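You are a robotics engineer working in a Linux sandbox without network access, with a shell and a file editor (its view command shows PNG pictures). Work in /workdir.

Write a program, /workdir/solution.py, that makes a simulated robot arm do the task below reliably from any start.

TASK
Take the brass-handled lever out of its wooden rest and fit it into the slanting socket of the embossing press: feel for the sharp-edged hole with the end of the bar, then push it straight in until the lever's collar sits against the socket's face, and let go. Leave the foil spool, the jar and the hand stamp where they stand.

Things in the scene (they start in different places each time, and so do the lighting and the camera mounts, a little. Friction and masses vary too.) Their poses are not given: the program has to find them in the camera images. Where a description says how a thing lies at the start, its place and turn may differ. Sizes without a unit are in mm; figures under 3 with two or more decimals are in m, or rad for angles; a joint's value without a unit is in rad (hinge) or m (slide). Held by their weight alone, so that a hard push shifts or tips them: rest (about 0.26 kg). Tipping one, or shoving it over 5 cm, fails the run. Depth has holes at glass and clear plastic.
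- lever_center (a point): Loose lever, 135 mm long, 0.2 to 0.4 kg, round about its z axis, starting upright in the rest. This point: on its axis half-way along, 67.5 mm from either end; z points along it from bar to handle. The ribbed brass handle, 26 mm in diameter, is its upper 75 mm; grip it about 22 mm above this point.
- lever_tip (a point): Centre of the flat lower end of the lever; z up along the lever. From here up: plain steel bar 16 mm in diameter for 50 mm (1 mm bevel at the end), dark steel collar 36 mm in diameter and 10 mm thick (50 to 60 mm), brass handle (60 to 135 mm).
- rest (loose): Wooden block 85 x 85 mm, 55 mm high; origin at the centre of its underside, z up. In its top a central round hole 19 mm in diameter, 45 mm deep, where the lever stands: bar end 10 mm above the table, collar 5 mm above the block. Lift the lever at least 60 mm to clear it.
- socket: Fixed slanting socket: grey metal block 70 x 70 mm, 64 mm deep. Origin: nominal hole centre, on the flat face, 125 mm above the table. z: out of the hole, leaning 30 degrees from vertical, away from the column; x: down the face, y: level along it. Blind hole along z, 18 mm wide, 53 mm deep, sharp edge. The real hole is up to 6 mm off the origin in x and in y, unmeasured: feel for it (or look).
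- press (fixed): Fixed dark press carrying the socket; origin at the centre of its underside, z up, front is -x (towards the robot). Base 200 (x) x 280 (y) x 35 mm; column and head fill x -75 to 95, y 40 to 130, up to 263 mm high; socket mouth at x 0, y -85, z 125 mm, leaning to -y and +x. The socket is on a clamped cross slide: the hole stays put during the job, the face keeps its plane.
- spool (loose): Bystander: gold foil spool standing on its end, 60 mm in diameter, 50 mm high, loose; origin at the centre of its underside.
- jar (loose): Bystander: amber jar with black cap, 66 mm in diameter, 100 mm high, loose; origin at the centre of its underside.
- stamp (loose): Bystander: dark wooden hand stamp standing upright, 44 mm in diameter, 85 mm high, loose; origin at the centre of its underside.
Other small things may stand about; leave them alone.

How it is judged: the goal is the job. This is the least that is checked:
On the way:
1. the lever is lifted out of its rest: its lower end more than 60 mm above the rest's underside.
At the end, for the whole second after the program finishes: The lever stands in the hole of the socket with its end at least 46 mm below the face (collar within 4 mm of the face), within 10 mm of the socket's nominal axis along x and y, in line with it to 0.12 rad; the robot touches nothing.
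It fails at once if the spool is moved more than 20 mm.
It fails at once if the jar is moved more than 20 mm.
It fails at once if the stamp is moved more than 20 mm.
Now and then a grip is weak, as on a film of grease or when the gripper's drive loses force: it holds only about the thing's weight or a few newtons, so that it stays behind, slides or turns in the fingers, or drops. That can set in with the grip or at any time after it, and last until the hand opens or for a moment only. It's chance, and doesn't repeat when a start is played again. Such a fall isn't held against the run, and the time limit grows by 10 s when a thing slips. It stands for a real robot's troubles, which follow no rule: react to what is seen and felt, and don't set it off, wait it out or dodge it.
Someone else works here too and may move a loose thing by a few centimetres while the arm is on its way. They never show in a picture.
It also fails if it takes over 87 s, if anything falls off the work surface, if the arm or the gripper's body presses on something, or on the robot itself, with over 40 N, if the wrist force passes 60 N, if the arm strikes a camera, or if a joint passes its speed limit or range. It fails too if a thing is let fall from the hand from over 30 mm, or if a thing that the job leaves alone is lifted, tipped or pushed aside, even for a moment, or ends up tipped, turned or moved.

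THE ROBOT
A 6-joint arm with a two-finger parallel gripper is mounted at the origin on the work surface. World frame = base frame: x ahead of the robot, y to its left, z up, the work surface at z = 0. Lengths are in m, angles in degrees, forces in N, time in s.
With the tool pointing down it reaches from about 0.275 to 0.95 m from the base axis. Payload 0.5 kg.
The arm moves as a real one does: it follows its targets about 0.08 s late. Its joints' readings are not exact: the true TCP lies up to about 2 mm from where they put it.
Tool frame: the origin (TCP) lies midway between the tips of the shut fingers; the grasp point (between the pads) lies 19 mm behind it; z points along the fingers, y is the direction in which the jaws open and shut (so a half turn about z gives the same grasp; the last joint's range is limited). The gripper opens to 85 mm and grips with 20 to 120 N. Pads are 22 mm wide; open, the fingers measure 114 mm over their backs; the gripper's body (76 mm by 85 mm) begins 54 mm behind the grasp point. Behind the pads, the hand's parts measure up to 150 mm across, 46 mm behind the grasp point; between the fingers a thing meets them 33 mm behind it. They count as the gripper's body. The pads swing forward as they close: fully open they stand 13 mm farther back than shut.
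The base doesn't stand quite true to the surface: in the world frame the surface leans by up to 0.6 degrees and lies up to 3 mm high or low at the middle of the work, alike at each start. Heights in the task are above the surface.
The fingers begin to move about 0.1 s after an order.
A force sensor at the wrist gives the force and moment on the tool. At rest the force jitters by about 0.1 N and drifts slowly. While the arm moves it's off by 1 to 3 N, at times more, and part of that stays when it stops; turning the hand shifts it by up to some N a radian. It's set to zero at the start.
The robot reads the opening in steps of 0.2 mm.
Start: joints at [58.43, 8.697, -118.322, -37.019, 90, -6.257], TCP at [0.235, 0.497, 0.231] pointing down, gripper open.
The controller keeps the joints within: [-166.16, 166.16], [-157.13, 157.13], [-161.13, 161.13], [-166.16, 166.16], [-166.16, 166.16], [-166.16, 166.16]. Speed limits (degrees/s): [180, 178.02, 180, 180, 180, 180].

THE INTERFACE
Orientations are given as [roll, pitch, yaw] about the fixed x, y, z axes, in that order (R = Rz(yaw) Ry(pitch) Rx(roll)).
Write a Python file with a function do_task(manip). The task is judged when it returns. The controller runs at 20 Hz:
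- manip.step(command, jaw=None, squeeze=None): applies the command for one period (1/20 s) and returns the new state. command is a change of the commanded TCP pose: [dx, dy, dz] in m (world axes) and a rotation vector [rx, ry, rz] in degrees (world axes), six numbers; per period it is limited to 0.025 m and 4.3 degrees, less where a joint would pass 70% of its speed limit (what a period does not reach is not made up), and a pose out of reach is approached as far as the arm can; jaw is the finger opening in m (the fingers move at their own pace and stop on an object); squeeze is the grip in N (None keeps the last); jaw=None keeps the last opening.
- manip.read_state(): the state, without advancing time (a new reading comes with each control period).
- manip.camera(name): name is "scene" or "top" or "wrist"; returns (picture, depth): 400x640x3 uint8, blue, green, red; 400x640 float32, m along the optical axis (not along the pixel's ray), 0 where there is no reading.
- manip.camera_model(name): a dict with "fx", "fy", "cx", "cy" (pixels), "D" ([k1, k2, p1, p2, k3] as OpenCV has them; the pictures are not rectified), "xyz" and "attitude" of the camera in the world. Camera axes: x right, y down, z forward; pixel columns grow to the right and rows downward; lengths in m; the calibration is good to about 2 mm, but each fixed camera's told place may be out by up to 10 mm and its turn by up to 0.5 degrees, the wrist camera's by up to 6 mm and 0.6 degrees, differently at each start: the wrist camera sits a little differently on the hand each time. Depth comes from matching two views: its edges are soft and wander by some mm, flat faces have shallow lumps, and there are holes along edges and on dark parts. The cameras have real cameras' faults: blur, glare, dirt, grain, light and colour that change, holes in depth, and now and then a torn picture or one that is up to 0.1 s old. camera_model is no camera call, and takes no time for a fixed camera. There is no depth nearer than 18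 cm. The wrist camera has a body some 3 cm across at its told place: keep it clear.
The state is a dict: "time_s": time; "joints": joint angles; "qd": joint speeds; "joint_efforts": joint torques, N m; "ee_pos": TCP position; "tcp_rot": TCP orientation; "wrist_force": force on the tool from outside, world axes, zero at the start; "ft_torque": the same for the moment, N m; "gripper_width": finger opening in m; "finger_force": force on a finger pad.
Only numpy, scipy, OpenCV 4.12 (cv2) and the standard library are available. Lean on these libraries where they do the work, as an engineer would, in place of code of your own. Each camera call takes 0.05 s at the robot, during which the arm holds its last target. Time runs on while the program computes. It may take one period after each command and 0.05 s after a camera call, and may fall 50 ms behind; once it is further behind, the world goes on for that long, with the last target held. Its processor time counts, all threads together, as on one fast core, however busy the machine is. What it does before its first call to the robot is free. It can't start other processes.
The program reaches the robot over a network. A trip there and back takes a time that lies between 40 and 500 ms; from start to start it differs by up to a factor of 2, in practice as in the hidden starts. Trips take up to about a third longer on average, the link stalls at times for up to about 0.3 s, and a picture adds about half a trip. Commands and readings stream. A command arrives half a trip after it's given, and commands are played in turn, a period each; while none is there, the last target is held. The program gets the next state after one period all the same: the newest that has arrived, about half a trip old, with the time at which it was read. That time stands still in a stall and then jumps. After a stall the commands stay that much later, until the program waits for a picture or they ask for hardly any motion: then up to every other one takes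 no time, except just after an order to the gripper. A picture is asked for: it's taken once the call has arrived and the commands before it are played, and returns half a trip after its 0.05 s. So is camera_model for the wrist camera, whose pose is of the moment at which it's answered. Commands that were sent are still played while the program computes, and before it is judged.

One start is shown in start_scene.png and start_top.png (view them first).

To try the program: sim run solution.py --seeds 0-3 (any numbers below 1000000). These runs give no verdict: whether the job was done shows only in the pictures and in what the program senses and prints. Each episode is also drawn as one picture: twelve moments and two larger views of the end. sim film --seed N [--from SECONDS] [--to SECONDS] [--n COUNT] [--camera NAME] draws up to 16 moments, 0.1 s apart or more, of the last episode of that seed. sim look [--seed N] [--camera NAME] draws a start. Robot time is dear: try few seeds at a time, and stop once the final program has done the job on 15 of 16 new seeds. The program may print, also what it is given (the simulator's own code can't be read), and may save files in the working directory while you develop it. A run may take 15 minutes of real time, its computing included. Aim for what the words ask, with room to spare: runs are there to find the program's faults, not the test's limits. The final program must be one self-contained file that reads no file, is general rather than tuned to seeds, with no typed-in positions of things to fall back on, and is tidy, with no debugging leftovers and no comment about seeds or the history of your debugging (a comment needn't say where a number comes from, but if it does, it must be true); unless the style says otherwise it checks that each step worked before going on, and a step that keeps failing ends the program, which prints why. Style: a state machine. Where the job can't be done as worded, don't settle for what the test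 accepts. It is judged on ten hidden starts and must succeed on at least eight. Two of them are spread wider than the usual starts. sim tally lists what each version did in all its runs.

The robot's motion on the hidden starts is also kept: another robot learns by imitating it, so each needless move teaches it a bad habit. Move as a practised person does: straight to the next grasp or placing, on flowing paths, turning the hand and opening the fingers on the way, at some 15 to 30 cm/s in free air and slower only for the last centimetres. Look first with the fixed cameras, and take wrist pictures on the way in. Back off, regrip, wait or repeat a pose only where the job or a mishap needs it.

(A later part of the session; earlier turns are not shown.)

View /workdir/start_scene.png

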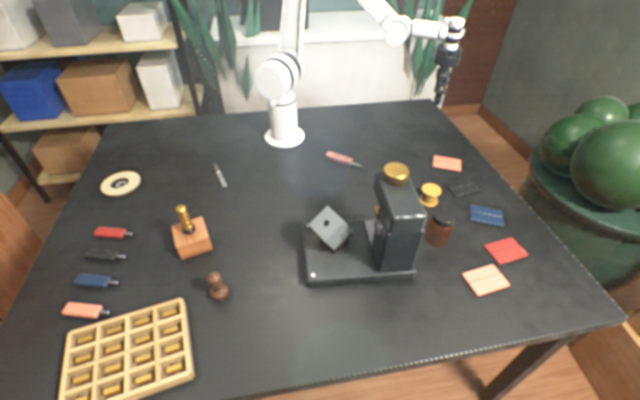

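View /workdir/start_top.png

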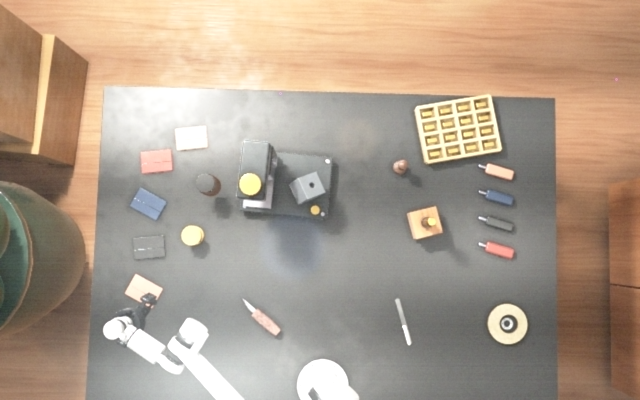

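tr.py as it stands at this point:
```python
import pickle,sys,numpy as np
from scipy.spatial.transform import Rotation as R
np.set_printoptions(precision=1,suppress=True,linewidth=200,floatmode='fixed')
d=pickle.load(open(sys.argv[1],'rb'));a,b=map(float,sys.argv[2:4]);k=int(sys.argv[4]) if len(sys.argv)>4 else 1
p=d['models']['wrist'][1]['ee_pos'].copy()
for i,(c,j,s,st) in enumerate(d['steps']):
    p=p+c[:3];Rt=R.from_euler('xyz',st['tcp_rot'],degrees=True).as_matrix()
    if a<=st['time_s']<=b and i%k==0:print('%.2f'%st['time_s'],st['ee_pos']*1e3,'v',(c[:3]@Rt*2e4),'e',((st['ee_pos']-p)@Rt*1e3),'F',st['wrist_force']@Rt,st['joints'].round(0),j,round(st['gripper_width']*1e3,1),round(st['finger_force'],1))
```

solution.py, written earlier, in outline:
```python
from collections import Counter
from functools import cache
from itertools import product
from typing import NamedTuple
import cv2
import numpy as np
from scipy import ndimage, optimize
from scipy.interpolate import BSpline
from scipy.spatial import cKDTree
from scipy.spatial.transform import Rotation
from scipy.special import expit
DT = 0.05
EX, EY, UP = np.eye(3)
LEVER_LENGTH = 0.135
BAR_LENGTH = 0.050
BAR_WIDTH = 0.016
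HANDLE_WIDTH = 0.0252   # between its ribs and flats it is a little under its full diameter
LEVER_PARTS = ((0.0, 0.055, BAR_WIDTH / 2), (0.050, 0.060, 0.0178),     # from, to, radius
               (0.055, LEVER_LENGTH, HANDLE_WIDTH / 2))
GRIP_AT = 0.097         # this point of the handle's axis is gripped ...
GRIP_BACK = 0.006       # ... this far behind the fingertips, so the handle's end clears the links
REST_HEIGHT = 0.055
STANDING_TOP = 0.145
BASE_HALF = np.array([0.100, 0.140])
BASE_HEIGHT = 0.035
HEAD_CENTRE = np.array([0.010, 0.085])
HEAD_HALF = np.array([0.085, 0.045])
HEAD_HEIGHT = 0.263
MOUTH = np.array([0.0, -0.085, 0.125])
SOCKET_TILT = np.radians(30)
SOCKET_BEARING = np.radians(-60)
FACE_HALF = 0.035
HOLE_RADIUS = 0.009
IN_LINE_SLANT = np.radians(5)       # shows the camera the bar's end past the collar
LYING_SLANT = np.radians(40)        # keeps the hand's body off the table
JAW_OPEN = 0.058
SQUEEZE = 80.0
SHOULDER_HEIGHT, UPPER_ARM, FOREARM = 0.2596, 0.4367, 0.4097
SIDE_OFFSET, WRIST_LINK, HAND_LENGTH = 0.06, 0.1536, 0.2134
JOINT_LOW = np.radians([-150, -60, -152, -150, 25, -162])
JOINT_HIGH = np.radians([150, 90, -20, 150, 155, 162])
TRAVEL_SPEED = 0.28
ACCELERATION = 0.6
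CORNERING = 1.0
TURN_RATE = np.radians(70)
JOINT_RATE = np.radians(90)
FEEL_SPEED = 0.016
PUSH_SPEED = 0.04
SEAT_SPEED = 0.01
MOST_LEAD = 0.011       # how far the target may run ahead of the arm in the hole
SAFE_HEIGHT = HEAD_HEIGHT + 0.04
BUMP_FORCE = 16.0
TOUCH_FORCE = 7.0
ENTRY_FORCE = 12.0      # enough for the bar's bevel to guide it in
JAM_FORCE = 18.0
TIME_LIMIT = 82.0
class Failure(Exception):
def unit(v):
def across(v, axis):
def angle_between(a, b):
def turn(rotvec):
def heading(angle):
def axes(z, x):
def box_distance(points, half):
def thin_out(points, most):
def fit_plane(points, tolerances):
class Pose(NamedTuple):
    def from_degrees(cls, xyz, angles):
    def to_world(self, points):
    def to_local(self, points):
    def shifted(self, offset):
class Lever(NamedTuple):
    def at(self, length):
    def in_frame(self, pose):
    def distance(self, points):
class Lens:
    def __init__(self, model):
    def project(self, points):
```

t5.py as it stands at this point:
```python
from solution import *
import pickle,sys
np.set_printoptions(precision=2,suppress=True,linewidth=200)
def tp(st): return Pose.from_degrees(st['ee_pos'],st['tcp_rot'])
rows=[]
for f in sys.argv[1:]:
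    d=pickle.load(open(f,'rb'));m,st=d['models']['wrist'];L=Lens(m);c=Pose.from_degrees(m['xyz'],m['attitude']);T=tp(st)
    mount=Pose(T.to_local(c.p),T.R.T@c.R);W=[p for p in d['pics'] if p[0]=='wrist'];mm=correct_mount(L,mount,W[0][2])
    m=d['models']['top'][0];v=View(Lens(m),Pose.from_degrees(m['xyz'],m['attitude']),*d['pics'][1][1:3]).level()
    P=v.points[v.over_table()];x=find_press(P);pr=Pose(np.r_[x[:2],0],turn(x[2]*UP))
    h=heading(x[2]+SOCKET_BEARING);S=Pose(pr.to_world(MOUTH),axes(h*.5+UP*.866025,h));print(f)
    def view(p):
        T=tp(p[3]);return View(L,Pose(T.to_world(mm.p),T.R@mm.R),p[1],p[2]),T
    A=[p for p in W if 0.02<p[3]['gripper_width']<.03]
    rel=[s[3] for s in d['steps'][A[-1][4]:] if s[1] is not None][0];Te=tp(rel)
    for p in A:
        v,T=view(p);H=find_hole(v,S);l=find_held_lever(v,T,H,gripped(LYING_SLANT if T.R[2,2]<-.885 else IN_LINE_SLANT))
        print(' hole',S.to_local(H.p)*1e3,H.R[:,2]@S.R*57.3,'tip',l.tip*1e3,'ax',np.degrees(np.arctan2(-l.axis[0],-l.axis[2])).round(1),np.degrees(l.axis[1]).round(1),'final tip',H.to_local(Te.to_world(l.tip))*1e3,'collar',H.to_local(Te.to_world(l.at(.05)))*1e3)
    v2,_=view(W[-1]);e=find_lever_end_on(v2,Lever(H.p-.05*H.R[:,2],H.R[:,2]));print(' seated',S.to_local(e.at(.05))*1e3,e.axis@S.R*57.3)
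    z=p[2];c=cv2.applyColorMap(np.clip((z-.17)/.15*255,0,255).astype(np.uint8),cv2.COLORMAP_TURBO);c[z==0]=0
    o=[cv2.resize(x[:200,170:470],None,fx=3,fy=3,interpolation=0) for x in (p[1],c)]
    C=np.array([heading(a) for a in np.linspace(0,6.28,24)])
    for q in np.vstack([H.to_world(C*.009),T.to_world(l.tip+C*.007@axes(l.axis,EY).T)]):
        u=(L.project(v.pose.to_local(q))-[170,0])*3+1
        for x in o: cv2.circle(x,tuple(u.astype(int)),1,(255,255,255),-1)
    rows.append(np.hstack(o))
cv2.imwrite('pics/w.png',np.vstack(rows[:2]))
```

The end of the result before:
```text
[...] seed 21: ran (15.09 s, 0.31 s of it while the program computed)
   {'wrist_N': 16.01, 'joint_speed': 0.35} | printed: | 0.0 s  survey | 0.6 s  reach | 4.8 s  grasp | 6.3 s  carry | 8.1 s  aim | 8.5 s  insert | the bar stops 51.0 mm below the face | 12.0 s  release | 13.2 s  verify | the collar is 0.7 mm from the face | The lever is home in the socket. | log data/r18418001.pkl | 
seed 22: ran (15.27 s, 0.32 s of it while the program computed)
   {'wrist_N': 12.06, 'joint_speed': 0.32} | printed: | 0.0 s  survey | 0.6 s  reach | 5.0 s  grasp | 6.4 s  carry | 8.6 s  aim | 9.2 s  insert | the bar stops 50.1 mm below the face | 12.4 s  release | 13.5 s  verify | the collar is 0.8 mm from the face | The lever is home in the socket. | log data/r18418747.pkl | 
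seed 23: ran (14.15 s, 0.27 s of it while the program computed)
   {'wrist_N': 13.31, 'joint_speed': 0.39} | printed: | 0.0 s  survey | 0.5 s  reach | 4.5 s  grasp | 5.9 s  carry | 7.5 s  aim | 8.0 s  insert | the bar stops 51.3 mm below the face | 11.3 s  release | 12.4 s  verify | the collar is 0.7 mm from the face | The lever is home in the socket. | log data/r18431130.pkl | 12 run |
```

```bash
cd /workdir; cat > slips.py <<'E'
import pickle,sys,numpy as np
from solution import *
for f in sys.argv[1:]:
    d=pickle.load(open(f,'rb'));S=d['steps'];on=False;out=[];jaw=None;seen=False
    for c,j,s,st in S:
        if j is not None:
            if j>0: seen=False
            jaw=j
        if jaw==0 and st['finger_force']>70: seen=True
        if jaw==0 and seen and st['finger_force']<70: out.append('%.2f:%.0fN/%.1f/z%.0f'%(st['time_s'],st['finger_force'],st['gripper_width']*1e3,st['ee_pos'][2]*1e3))
    m=d['models']['top'][0];v=View(Lens(m),Pose.from_degrees(m['xyz'],m['attitude']),*d['pics'][1][1:3]).level()
    P=v.points[v.over_table()];x=find_press(P);l=find_standing_lever(P,Pose(np.r_[x[:2],0],turn(x[2]*UP)))
    g=[st for c,j,s,st in S if st['finger_force']>40][0]
    print(f,(x*[1e3,1e3,57.3]).round(),(l.tip[:2]*1e3).round(),'moved',((g['ee_pos']-l.tip)[:2]*1e3).round(),len(out),*out[:14:2])
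E
python3 slips.py $(ls data/r183[7-9]* data/r184*); python3 tr.py data/r18375355.pkl 9.5 12.2 2;  python3 tr.py data/r18375797.pkl 9.5 12.2 3
```

```text
data/r18373991.pkl [548. 135.  13.] [ 590. -165.] moved [ 4. -9.] 0
data/r18375355.pkl [544.  -3. -15.] [ 488. -391.] moved [  5. -14.] 0
data/r18375797.pkl [486. 191. -11.] [ 560. -270.] moved [  0. -11.] 0
data/r18376024.pkl [658.   4.  -8.] [ 535. -298.] moved [-6. -9.] 0
data/r18395807.pkl [660.  77.  -5.] [ 596. -270.] moved [ 16. -14.] 0
data/r18396607.pkl [600. 166. -15.] [ 454. -374.] moved [-11. -14.] 0
data/r18396826.pkl [548. 128. -14.] [ 609. -315.] moved [  1. -13.] 0
data/r18410933.pkl [514. 161.  -5.] [ 591. -241.] moved [12.  7.] 15 6.14:35N/25.1/z102 6.25:21N/25.5/z107 6.34:15N/25.5/z119 6.37:13N/25.5/z124 6.54:0N/12.2/z160 6.65:0N/0.0/z176 10.24:37N/25.1/z243
data/r18417877.pkl [616.  95.   1.] [ 416. -327.] moved [7. 6.] 0
data/r18418001.pkl [609.  16. -14.] [ 554. -334.] moved [ -7. -17.] 0
data/r18418747.pkl [665.  85.   5.] [ 519. -369.] moved [ 5. -2.] 0
data/r18431130.pkl [618.   9. -13.] [ 566. -310.] moved [6. 3.] 0
9.52 [ 524.6 -143.2  224.2] v [-0.0 -1.6 15.9] e [  0.7   0.1 -10.5] F [0.0 1.9 1.4] [ -29.0   13.0 -110.0  -16.0  108.0  -46.0] None 24.3 78.6
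9.62 [ 525.4 -141.7  222.1] v [-0.1 -1.1 10.3] e [ 1.9 -0.0 -9.3] F [-0.4  1.8  2.1] [ -28.0   13.0 -111.0  -17.0  108.0  -46.0] None 24.3 78.7
9.72 [ 523.5 -139.6  217.8] v [-0.0 -1.6 15.9] e [ 0.5 -0.5 -6.0] F [-0.4  1.8  2.3] [ -28.0   13.0 -111.0  -17.0  108.0  -46.0] None 24.3 78.7
9.82 [ 523.5 -138.9  216.1] v [-0.0 -1.6 15.9] e [ 0.6 -0.2 -5.8] F [0.3 1.9 2.0] [ -28.0   13.0 -111.0  -18.0  108.0  -46.0] None 24.3 78.7
9.93 [ 523.4 -138.3  214.7] v [-0.0 -1.6 15.9] e [ 0.6 -0.1 -5.8] F [0.4 1.5 2.1] [ -28.0   13.0 -111.0  -18.0  108.0  -45.0] None 24.3 78.7
10.02 [ 523.1 -137.5  213.3] v [-0.0 -1.6 15.9] e [ 0.6 -0.1 -5.8] F [0.7 1.7 2.1] [ -28.0   13.0 -111.0  -18.0  108.0  -45.0] None 24.3 78.7
10.12 [ 522.8 -136.6  211.7] v [-0.0 -2.0 19.9] e [ 0.5 -0.1 -5.8] F [0.1 1.3 1.7] [ -28.0   13.0 -112.0  -18.0  108.0  -45.0] None 24.3 78.7
10.22 [ 522.6 -135.8  210.2] v [-0.0 -2.7 27.2] e [ 0.4  0.0 -6.6] F [0.3 1.5 1.9] [ -28.0   13.0 -112.0  -19.0  108.0  -45.0] None 24.3 78.7
10.32 [ 522.3 -135.0  208.8] v [-0.0 -3.7 37.4] e [ 0.4  0.2 -8.4] F [0.1 1.9 2.1] [ -28.0   13.0 -112.0  -19.0  108.0  -45.0] None 24.3 78.7
10.43 [ 522.2 -134.1  207.0] v [-0.0 -3.6 36.4] e [  0.5   0.4 -10.2] F [0.6 2.1 2.4] [ -28.0   13.0 -112.0  -19.0  108.0  -45.0] None 24.3 78.7
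10.52 [ 522.0 -133.1  205.2] v [-0.0 -1.9 18.7] e [  0.5   0.4 -10.0] F [-0.8  2.0 -0.7] [ -28.0   14.0 -112.0  -20.0  108.0  -45.0] None 24.3 78.8
10.62 [ 521.3 -131.2  202.0] v [-0.0 -3.4 34.0] e [ 0.3  0.2 -9.2] F [-0.3  2.1  2.3] [ -28.0   14.0 -113.0  -20.0  108.0  -45.0] None 24.3 78.8
10.72 [ 520.7 -129.2  198.3] v [-0.0 -3.9 39.8] e [ 0.2  0.2 -9.0] F [0.5 1.8 2.4] [ -28.0   14.0 -113.0  -21.0  108.0  -45.0] None 24.3 78.8
10.82 [ 520.5 -128.1  196.4] v [-0.0 -3.1 31.3] e [  0.3   0.4 -10.3] F [-0.1  1.5  2.1] [ -27.0   14.0 -113.0  -21.0  108.0  -45.0] None 24.3 78.8
10.93 [ 520.4 -126.9  194.3] v [-0.0 -2.0 20.1] e [ 0.4  0.3 -9.8] F [-0.3  1.7  1.6] [ -27.0   14.0 -114.0  -21.0  108.0  -45.0] None 24.3 78.8
10.94 [ 520.3 -126.7  193.8] v [-0.0 -1.2 11.8] e [  0.4   0.5 -11.2] F [-0.8  1.4  1.6] [ -27.0   14.0 -114.0  -22.0  108.0  -45.0] None 24.3 78.8
11.12 [ 519.3 -123.5  187.8] v [0.0 0.0 0.0] e [ 0.2 -0.1 -4.4] F [-0.2  2.3  2.0] [ -27.0   14.0 -114.0  -23.0  108.0  -44.0] None 24.3 78.8
11.22 [ 519.2 -122.6  186.0] v [-0.0 -4.0 39.8] e [ 0.3  0.3 -6.4] F [-0.7  2.1  0.7] [ -27.0   15.0 -115.0  -23.0  108.0  -44.0] None 24.3 78.8
11.32 [ 519.1 -122.0  184.7] v [-0.0 -4.0 39.8] e [ 0.4  0.6 -8.9] F [-0.8  3.1 -0.3] [ -27.0   15.0 -115.0  -23.0  108.0  -44.0] None 24.3 78.7
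11.43 [ 519.3 -121.2  183.3] v [-0.0 -1.5 14.5] e [  0.7   0.8 -10.1] F [-1.3  2.7 -2.7] [ -27.0   15.0 -115.0  -24.0  108.0  -44.0] None 24.3 79.1
11.53 [ 519.4 -119.8  180.6] v [-0.1 -3.0 29.4] e [ 1.2  1.0 -9.6] F [-2.1  3.0 -8.6] [ -27.0   15.0 -115.0  -24.0  108.0  -44.0] None 24.3 79.9
11.62 [ 519.6 -118.8  178.4] v [-0.1 -2.1 20.4] e [ 1.7  1.3 -9.5] F [ -3.1   2.5 -13.1] [ -27.0   15.0 -115.0  -25.0  108.0  -44.0] None 24.3 80.6
11.72 [ 519.9 -118.2  177.2] v [-0.1 -1.5 14.2] e [ 2.1  1.5 -9.7] F [ -4.6   2.5 -16.1] [ -27.0   15.0 -116.0  -25.0  108.0  -44.0] None 24.3 81.1
11.82 [ 520.2 -117.5  175.8] v [0.0 0.0 0.0] e [2.4 0.5 1.3] F [ -4.5   2.0 -19.2] [ -26.0   15.0 -116.0  -26.0  108.0  -44.0] 0.058 24.3 81.8
11.92 [ 520.4 -117.0  174.7] v [0.0 0.0 0.0] e [2.8 0.5 2.5] F [ -5.3   2.0 -21.2] [ -26.0   15.0 -116.0  -26.0  108.0  -44.0] 0.058 24.3 82.4
12.02 [ 519.6 -116.8  174.7] v [0.0 0.0 0.0] e [2.0 0.1 2.6] F [ 6.8 15.7 -0.8] [ -26.0   15.0 -116.0  -25.0  108.0  -44.0] 0.058 24.3 79.5
12.12 [ 518.4 -115.6  174.5] v [0.0 0.0 0.0] e [ 1.2 -1.1  3.4] F [0.9 2.8 1.0] [ -26.0   15.0 -116.0  -25.0  108.0  -44.0] 0.058 32.7 1.1
9.64 [474.3  41.2 232.6] v [ 0.2 -1.2 16.0] e [ 1.0 -0.7 -4.1] F [-0.0  0.8  2.9] [ -12.0    2.0 -123.0  -21.0  112.0  -34.0] None 24.3 78.8
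9.79 [473.4  42.4 229.6] v [ 0.2 -1.2 16.0] e [ 0.6 -0.5 -3.1] F [0.1 0.5 3.4] [ -12.0    3.0 -123.0  -21.0  112.0  -33.0] None 24.3 78.8
9.94 [472.9  43.6 227.2] v [ 0.3 -1.6 21.1] e [ 0.4 -0.3 -3.2] F [-0.2  0.6  2.9] [ -12.0    3.0 -123.0  -22.0  112.0  -33.0] None 24.3 78.8
10.08 [472.5  44.8 224.9] v [ 0.4 -2.6 33.9] e [ 0.4 -0.1 -4.9] F [-0.0  1.0  3.4] [ -12.0    3.0 -123.0  -22.0  112.0  -33.0] None 24.3 78.8
10.24 [471.7  47.0 220.7] v [ 0.5 -3.0 39.9] e [ 0.3  0.0 -6.1] F [0.5 1.1 3.5] [ -11.0    3.0 -124.0  -23.0  112.0  -33.0] None 24.3 78.8
10.39 [470.6  50.0 215.3] v [ 0.5 -3.0 39.9] e [ 0.2 -0.1 -5.8] F [-0.1  0.3  2.8] [ -11.0    4.0 -124.0  -24.0  112.0  -33.0] None 24.3 78.8
10.54 [469.8  53.0 210.1] v [ 0.5 -3.0 39.9] e [ 0.3 -0.1 -5.8] F [-0.4  0.5  2.9] [ -11.0    4.0 -125.0  -25.0  112.0  -32.0] None 24.3 78.8
10.69 [468.9  55.8 205.0] v [ 0.5 -3.0 39.9] e [ 0.3 -0.2 -5.9] F [0.0 0.5 2.6] [ -11.0    4.0 -125.0  -26.0  112.0  -32.0] None 24.3 78.8
10.84 [467.8  58.7 199.7] v [ 0.5 -3.0 39.9] e [ 0.1 -0.2 -5.7] F [-0.7  1.2  2.9] [ -10.0    5.0 -126.0  -27.0  112.0  -32.0] None 24.3 79.0
10.99 [466.9  61.6 194.5] v [ 0.4 -2.1 27.9] e [ 0.2 -0.2 -4.8] F [-0.3  0.4  2.4] [ -10.0    5.0 -127.0  -28.0  112.0  -31.0] None 24.3 79.0
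11.14 [466.1  63.9 190.2] v [ 0.2 -1.2 16.1] e [ 0.2 -0.4 -2.8] F [-0.7  0.8  3.1] [ -10.0    6.0 -127.0  -29.0  112.0  -31.0] None 24.3 79.0
11.28 [465.8  65.2 188.0] v [ 0.1 -0.7 10.0] e [ 0.3 -0.5 -2.0] F [-1.4  0.7  3.1] [ -10.0    6.0 -127.0  -30.0  112.0  -31.0] None 24.3 79.0
11.44 [465.5  66.0 186.5] v [ 0.1 -0.7 10.0] e [ 0.3 -0.5 -1.8] F [-1.7  0.7  2.5] [  -9.0    6.0 -127.0  -30.0  112.0  -31.0] None 24.3 79.0
11.59 [465.4  66.7 185.3] v [ 0.1 -0.7 10.0] e [ 0.3 -0.4 -1.9] F [-1.4  0.2  2.1] [  -9.0    6.0 -127.0  -30.0  112.0  -31.0] None 24.3 79.0
11.74 [465.2  67.3 184.0] v [ 0.1 -0.7 10.0] e [ 0.4 -0.4 -1.9] F [-1.7  0.2  2.7] [  -9.0    6.0 -128.0  -31.0  112.0  -31.0] None 24.3 79.0
11.89 [465.0  68.0 182.7] v [0.0 0.0 0.0] e [ 0.4 -0.5  0.6] F [-1.3  1.1  2.8] [  -9.0    6.0 -128.0  -31.0  112.0  -31.0] 0.058 24.3 79.0
12.04 [465.2  68.4 182.9] v [0.0 0.0 0.0] e [ 0.7 -0.9  0.6] F [ 0.2 -1.0 -0.3] [  -9.0    6.0 -128.0  -31.0  113.0  -31.0] 0.058 27.9 0.0
12.19 [465.0  68.5 182.9] v [  0.1  -0.1 -41.0] e [ 0.6 -1.1  3.5] F [ 0.0 -0.7 -0.3] [  -9.0    6.0 -128.0  -31.0  113.0  -31.0] None 50.0 0.0
```

```bash
cd /workdir; sed -i 's/LYING_SLANT if T.R\[2,2\]<-.885 else IN_LINE_SLANT/IN_LINE_SLANT/; s/x\[:200,170:470\]/x[80:280,170:470]/; s/\[170,0\]/[170,80]/' t5.py; python3 t5.py data/r18375355.pkl data/r18375797.pkl data/r18410933.pkl data/r18373991.pkl data/r18376024.pkl data/r18395807.pkl; python3 tr.py data/r18410933.pkl 9.9 11 1;  python3 tr.py data/r18375355.pkl 7.5 9.5 2;
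```

View /workdir/pics/w.png

```text
data/r18375355.pkl
 hole [ 7.73 -6.38  3.73] [-0.09 -0.9  57.29] tip [ 6.07 -2.37 97.35] ax 0.0 5.7 final tip [  1.85   2.89 -41.23] collar [1.42 2.55 8.77]
 seated [ 9.63 -6.64  3.92] [ 2.76 -0.77 57.23]
data/r18375797.pkl
 hole [  7.93 -11.37   3.34] [ 0.09 -0.55 57.3 ] tip [  6.69  -2.96 119.52] ax 0.8 4.2 final tip [ -0.01   0.19 -54.98] collar [-0.06  0.2  -4.98]
 seated [  9.31 -11.54   3.94] [ 2.63 -0.65 57.24]
data/r18410933.pkl
 hole [-3.53  4.38 -3.87] [-0.49 -0.77 57.29] tip [ 8.81  0.3  96.86] ax 5.4 0.1 final tip [  0.36   1.23 -50.48] collar [ 0.23  1.08 -0.48]
 seated [-2.64  4.49 -3.28] [ 2.64 -0.87 57.23]
data/r18373991.pkl
 hole [ 8.41 -0.43  3.49] [-0.31 -0.91 57.29] tip [ 6.98  0.15 90.62] ax 5.0 -0.5 final tip [  0.62   0.4  -50.41] collar [ 0.43  0.33 -0.41]
 seated [10.91 -0.66  4.07] [ 2.   -1.11 57.25]
data/r18376024.pkl
 hole [-1.17 -5.87  2.11] [-0.8  -1.01 57.29] tip [ 7.28 -1.37 91.2 ] ax 5.7 0.6 final tip [  0.23   0.52 -50.26] collar [ 0.14  0.4  -0.26]
 seated [ 0.78 -5.89  2.92] [ 1.78 -1.02 57.26]
data/r18395807.pkl
 hole [10.94  7.35  8.28] [-0.83 -0.46 57.29] tip [ 6.49  0.35 92.31] ax 4.5 -1.0 final tip [ -0.26   0.98 -51.01] collar [-0.24  0.81 -1.01]
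 seated [11.76  7.56  9.  ] [ 2.38 -0.7  57.25]
9.90 [ 597.4 -230.1  193.4] v [  19.6 -242.0 -109.9] e [-2.8 34.9 47.4] F [-0.2  0.6  1.9] [ -25.0   23.0 -105.0  -35.0   87.0  -50.0] None 24.3 78.5
9.94 [ 596.9 -229.8  203.5] v [  24.4 -264.4  -77.1] e [-5.2 47.6 41.3] F [-1.0 -0.1  0.8] [ -25.0   22.0 -104.0  -33.0   87.0  -50.0] None 24.3 78.5
9.99 [ 595.3 -227.3  213.7] v [  26.7 -270.9  -49.2] e [-7.6 58.3 33.4] F [-1.3 -0.1  2.8] [ -25.0   21.0 -104.0  -32.0   87.0  -50.0] None 24.3 78.5
10.04 [ 593.0 -221.7  221.9] v [  27.2 -272.4  -40.0] e [-9.3 66.2 26.8] F [-1.3  0.7  3.1] [ -25.0   20.0 -104.0  -31.0   87.0  -49.0] None 24.3 78.5
10.10 [ 589.5 -212.0  229.8] v [  27.4 -273.0  -35.4] e [-10.4  69.7  19.7] F [-0.9  0.7  3.1] [ -24.0   19.0 -104.0  -29.0   87.0  -49.0] None 24.3 78.5
10.14 [ 586.7 -203.1  234.7] v [  27.8 -273.5  -30.7] e [-11.1  74.3  15.5] F [ 0.1 -1.3  2.2] [ -24.0   18.0 -104.0  -27.0   88.0  -49.0] None 24.3 78.5
10.19 [ 583.0 -191.2  239.5] v [  28.5 -274.2  -23.7] e [-11.5  75.7  10.6] F [ 0.1 -1.1  2.7] [ -23.0   17.0 -104.0  -25.0   89.0  -48.0] None 24.3 78.7
10.24 [ 578.9 -178.3  242.9] v [  29.4 -274.7  -15.1] e [-11.7  76.0   6.9] F [-1.8 -0.1  3.9] [ -23.0   16.0 -104.0  -23.0   90.0  -48.0] None 25.1 36.5
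10.29 [ 574.4 -165.1  245.0] v [  30.3 -274.9   -5.2] e [-12.1  75.9   4.0] F [-1.8 -0.3  2.6] [ -22.0   16.0 -104.0  -21.0   92.0  -48.0] None 25.5 23.5
10.34 [ 570.0 -152.1  246.8] v [  31.2 -274.8    5.5] e [-12.4  75.9   1.3] F [-0.8 -0.3  2.3] [ -22.0   15.0 -104.0  -18.0   93.0  -47.0] None 25.5 22.1
10.40 [ 564.9 -136.8  248.7] v [  32.3 -274.1   18.9] e [-12.5  73.5  -1.8] F [-2.0 -0.5  5.1] [ -21.0   15.0 -103.0  -15.0   95.0  -47.0] None 24.3 78.6
10.44 [ 561.5 -126.0  250.3] v [  33.1 -273.2   28.7] e [-12.9  75.7  -4.6] F [-0.4 -2.0  3.9] [ -21.0   14.0 -103.0  -13.0   97.0  -47.0] None 24.3 78.6
10.50 [ 556.7 -111.0  252.6] v [  34.0 -267.0   48.1] e [-12.7  73.2  -8.4] F [-1.5  0.2  3.2] [ -21.0   14.0 -103.0  -11.0   99.0  -47.0] None 24.3 78.7
10.54 [ 553.4 -100.4  254.3] v [  31.9 -238.7   63.1] e [-12.9  73.7 -12.0] F [-1.6  1.5  2.8] [ -20.0   14.0 -103.0   -9.0  100.0  -47.0] None 24.3 78.8
10.59 [549.3 -87.5 256.3] v [  29.1 -204.0   76.2] e [-12.7  70.2 -15.8] F [-1.5 -1.2  2.7] [ -20.0   14.0 -103.0   -7.0  102.0  -47.0] None 24.3 78.9
10.65 [544.5 -72.5 258.6] v [  26.1 -167.3   87.0] e [-12.0  62.6 -18.9] F [0.3 2.1 3.9] [ -19.0   13.0 -102.0   -5.0  104.0  -47.0] None 24.3 78.9
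10.69 [541.7 -62.0 260.7] v [  22.6 -130.1   91.9] e [-11.4  57.9 -22.6] F [-0.1  2.1  3.5] [ -19.0   13.0 -102.0   -3.0  105.0  -47.0] None 24.3 79.0
10.74 [539.1 -49.8 263.9] v [ 18.3 -91.8  92.4] e [ -9.4  49.6 -26.1] F [-0.9 -0.4  2.5] [ -18.0   13.0 -103.0   -2.0  106.0  -47.0] None 24.3 79.0
10.79 [536.3 -38.0 266.3] v [ 13.4 -54.6  85.4] e [ -7.5  40.2 -28.1] F [ 0.2 -1.5  3.5] [ -17.0   12.0 -103.0   -2.0  107.0  -47.0] None 24.3 79.0
10.84 [533.0 -27.0 267.3] v [  8.4 -24.0  68.5] e [ -6.1  30.6 -27.5] F [-1.7 -0.5  1.7] [ -17.0   12.0 -103.0   -1.0  108.0  -46.0] None 24.3 79.0
10.89 [529.3 -16.8 267.0] v [ 4.1 -5.8 41.0] e [ -4.9  21.3 -24.3] F [-0.8 -1.0  1.9] [ -16.0   11.0 -104.0   -1.0  109.0  -46.0] None 24.3 79.0
10.94 [525.2  -7.5 265.7] v [ 1.6 -0.6 17.1] e [ -4.3  13.1 -19.2] F [-1.3 -2.4  3.1] [ -15.0   11.0 -105.0   -1.0  109.0  -45.0] None 24.3 79.0
10.98 [523.0  -1.1 264.2] v [0.0 0.0 0.0] e [ -3.3   8.0 -14.6] F [-1.2 -1.1  3.0] [ -15.0   10.0 -105.0   -2.0  109.0  -45.0] None 24.3 79.0
7.54 [ 499.1 -325.5  246.8] v [ 100.4 -258.9   -4.6] e [-37.4  89.2   3.4] F [-0.5  0.5  1.0] [ -40.0   16.0 -102.0  -17.0   92.0  -55.0] None 24.3 78.6
7.65 [ 502.8 -296.2  251.1] v [  91.7 -231.1   33.5] e [-36.5  85.5  -5.4] F [-0.8  2.6  2.4] [ -38.0   16.0 -100.0  -11.0   95.0  -54.0] None 24.3 78.6
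7.72 [ 505.5 -276.0  254.8] v [  68.5 -167.4   63.7] e [-36.6  84.2 -14.6] F [0.3 2.9 2.8] [-38.0  16.0 -99.0  -7.0  98.0 -54.0] None 24.3 78.6
7.85 [ 510.1 -242.6  260.8] v [ 42.2 -92.6  85.2] e [-28.6  62.3 -24.3] F [ 1.1  4.5 -1.3] [-36.0  16.0 -98.0  -1.0 102.0 -54.0] None 24.3 78.7
7.94 [ 513.3 -218.6  263.2] v [ 14.8 -24.2  68.1] e [-21.2  43.8 -27.6] F [0.4 3.8 3.0] [-35.0  16.0 -98.0   1.0 104.0 -53.0] None 24.3 78.6
8.05 [ 518.3 -195.5  266.9] v [ 1.6 -0.7 17.1] e [-10.3  23.1 -25.4] F [0.8 1.1 0.3] [-33.0  15.0 -98.0   2.0 106.0 -52.0] None 24.3 78.7
8.15 [ 518.6 -176.9  265.3] v [0.0 0.0 0.0] e [ -4.6   8.1 -15.8] F [-0.3  0.1  1.4] [-31.0  15.0 -99.0   2.0 106.0 -51.0] None 24.3 78.7
8.25 [ 517.9 -165.5  260.2] v [0.0 0.0 0.0] e [-1.6  0.9 -6.1] F [0.5 1.2 2.7] [ -31.0   14.0 -100.0    1.0  107.0  -51.0] None 24.3 78.6
8.34 [ 517.2 -161.6  256.5] v [0.0 0.0 0.0] e [-0.8 -0.6 -0.9] F [0.1 2.2 3.2] [ -30.0   14.0 -101.0    0.0  107.0  -50.0] None 24.3 78.6
8.44 [ 517.6 -161.3  256.1] v [0.0 0.0 0.0] e [-0.3 -0.6 -0.4] F [0.5 2.6 1.9] [ -30.0   14.0 -101.0    0.0  107.0  -50.0] None 24.3 78.6
8.82 [ 517.9 -161.1  256.1] v [19.8  4.4 34.0] e [-1.3 -1.0 -2.8] F [0.2 2.3 2.3] [ -30.0   14.0 -101.0    0.0  107.0  -50.0] None 24.3 78.7
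8.93 [ 520.0 -160.7  255.8] v [44.1  9.3 80.7] e [-2.9 -1.5 -9.7] F [-0.1  2.3  1.1] [ -30.0   14.0 -101.0   -1.0  107.0  -50.0] None 24.3 78.7
9.03 [ 523.8 -158.5  249.0] v [ 45.3   7.3 102.9] e [ -2.8   0.1 -13.6] F [1.3 2.4 1.8] [ -30.0   14.0 -103.0   -4.0  107.0  -49.0] None 24.3 78.7
9.12 [ 525.6 -153.6  239.2] v [11.6 -4.2 99.6] e [ -1.3   1.3 -13.4] F [1.2 2.6 2.3] [ -29.0   13.0 -106.0  -10.0  107.0  -48.0] None 24.3 78.7
9.18 [ 525.1 -149.5  233.3] v [ 1.1 -6.8 80.8] e [ -0.6   1.2 -15.6] F [0.7 1.1 1.9] [ -29.0   13.0 -108.0  -13.0  108.0  -47.0] None 24.3 78.7
9.18 [ 525.1 -149.5  233.3] v [ 0.4 -2.4 28.1] e [ -0.6   1.6 -19.7] F [0.7 1.1 1.9] [ -29.0   13.0 -108.0  -13.0  108.0  -47.0] None 24.3 78.7
9.43 [ 524.1 -143.0  224.1] v [0.0 0.0 0.0] e [ 0.2 -0.4 -8.6] F [0.0 1.6 2.1] [ -29.0   13.0 -110.0  -16.0  108.0  -46.0] None 24.3 78.6
```

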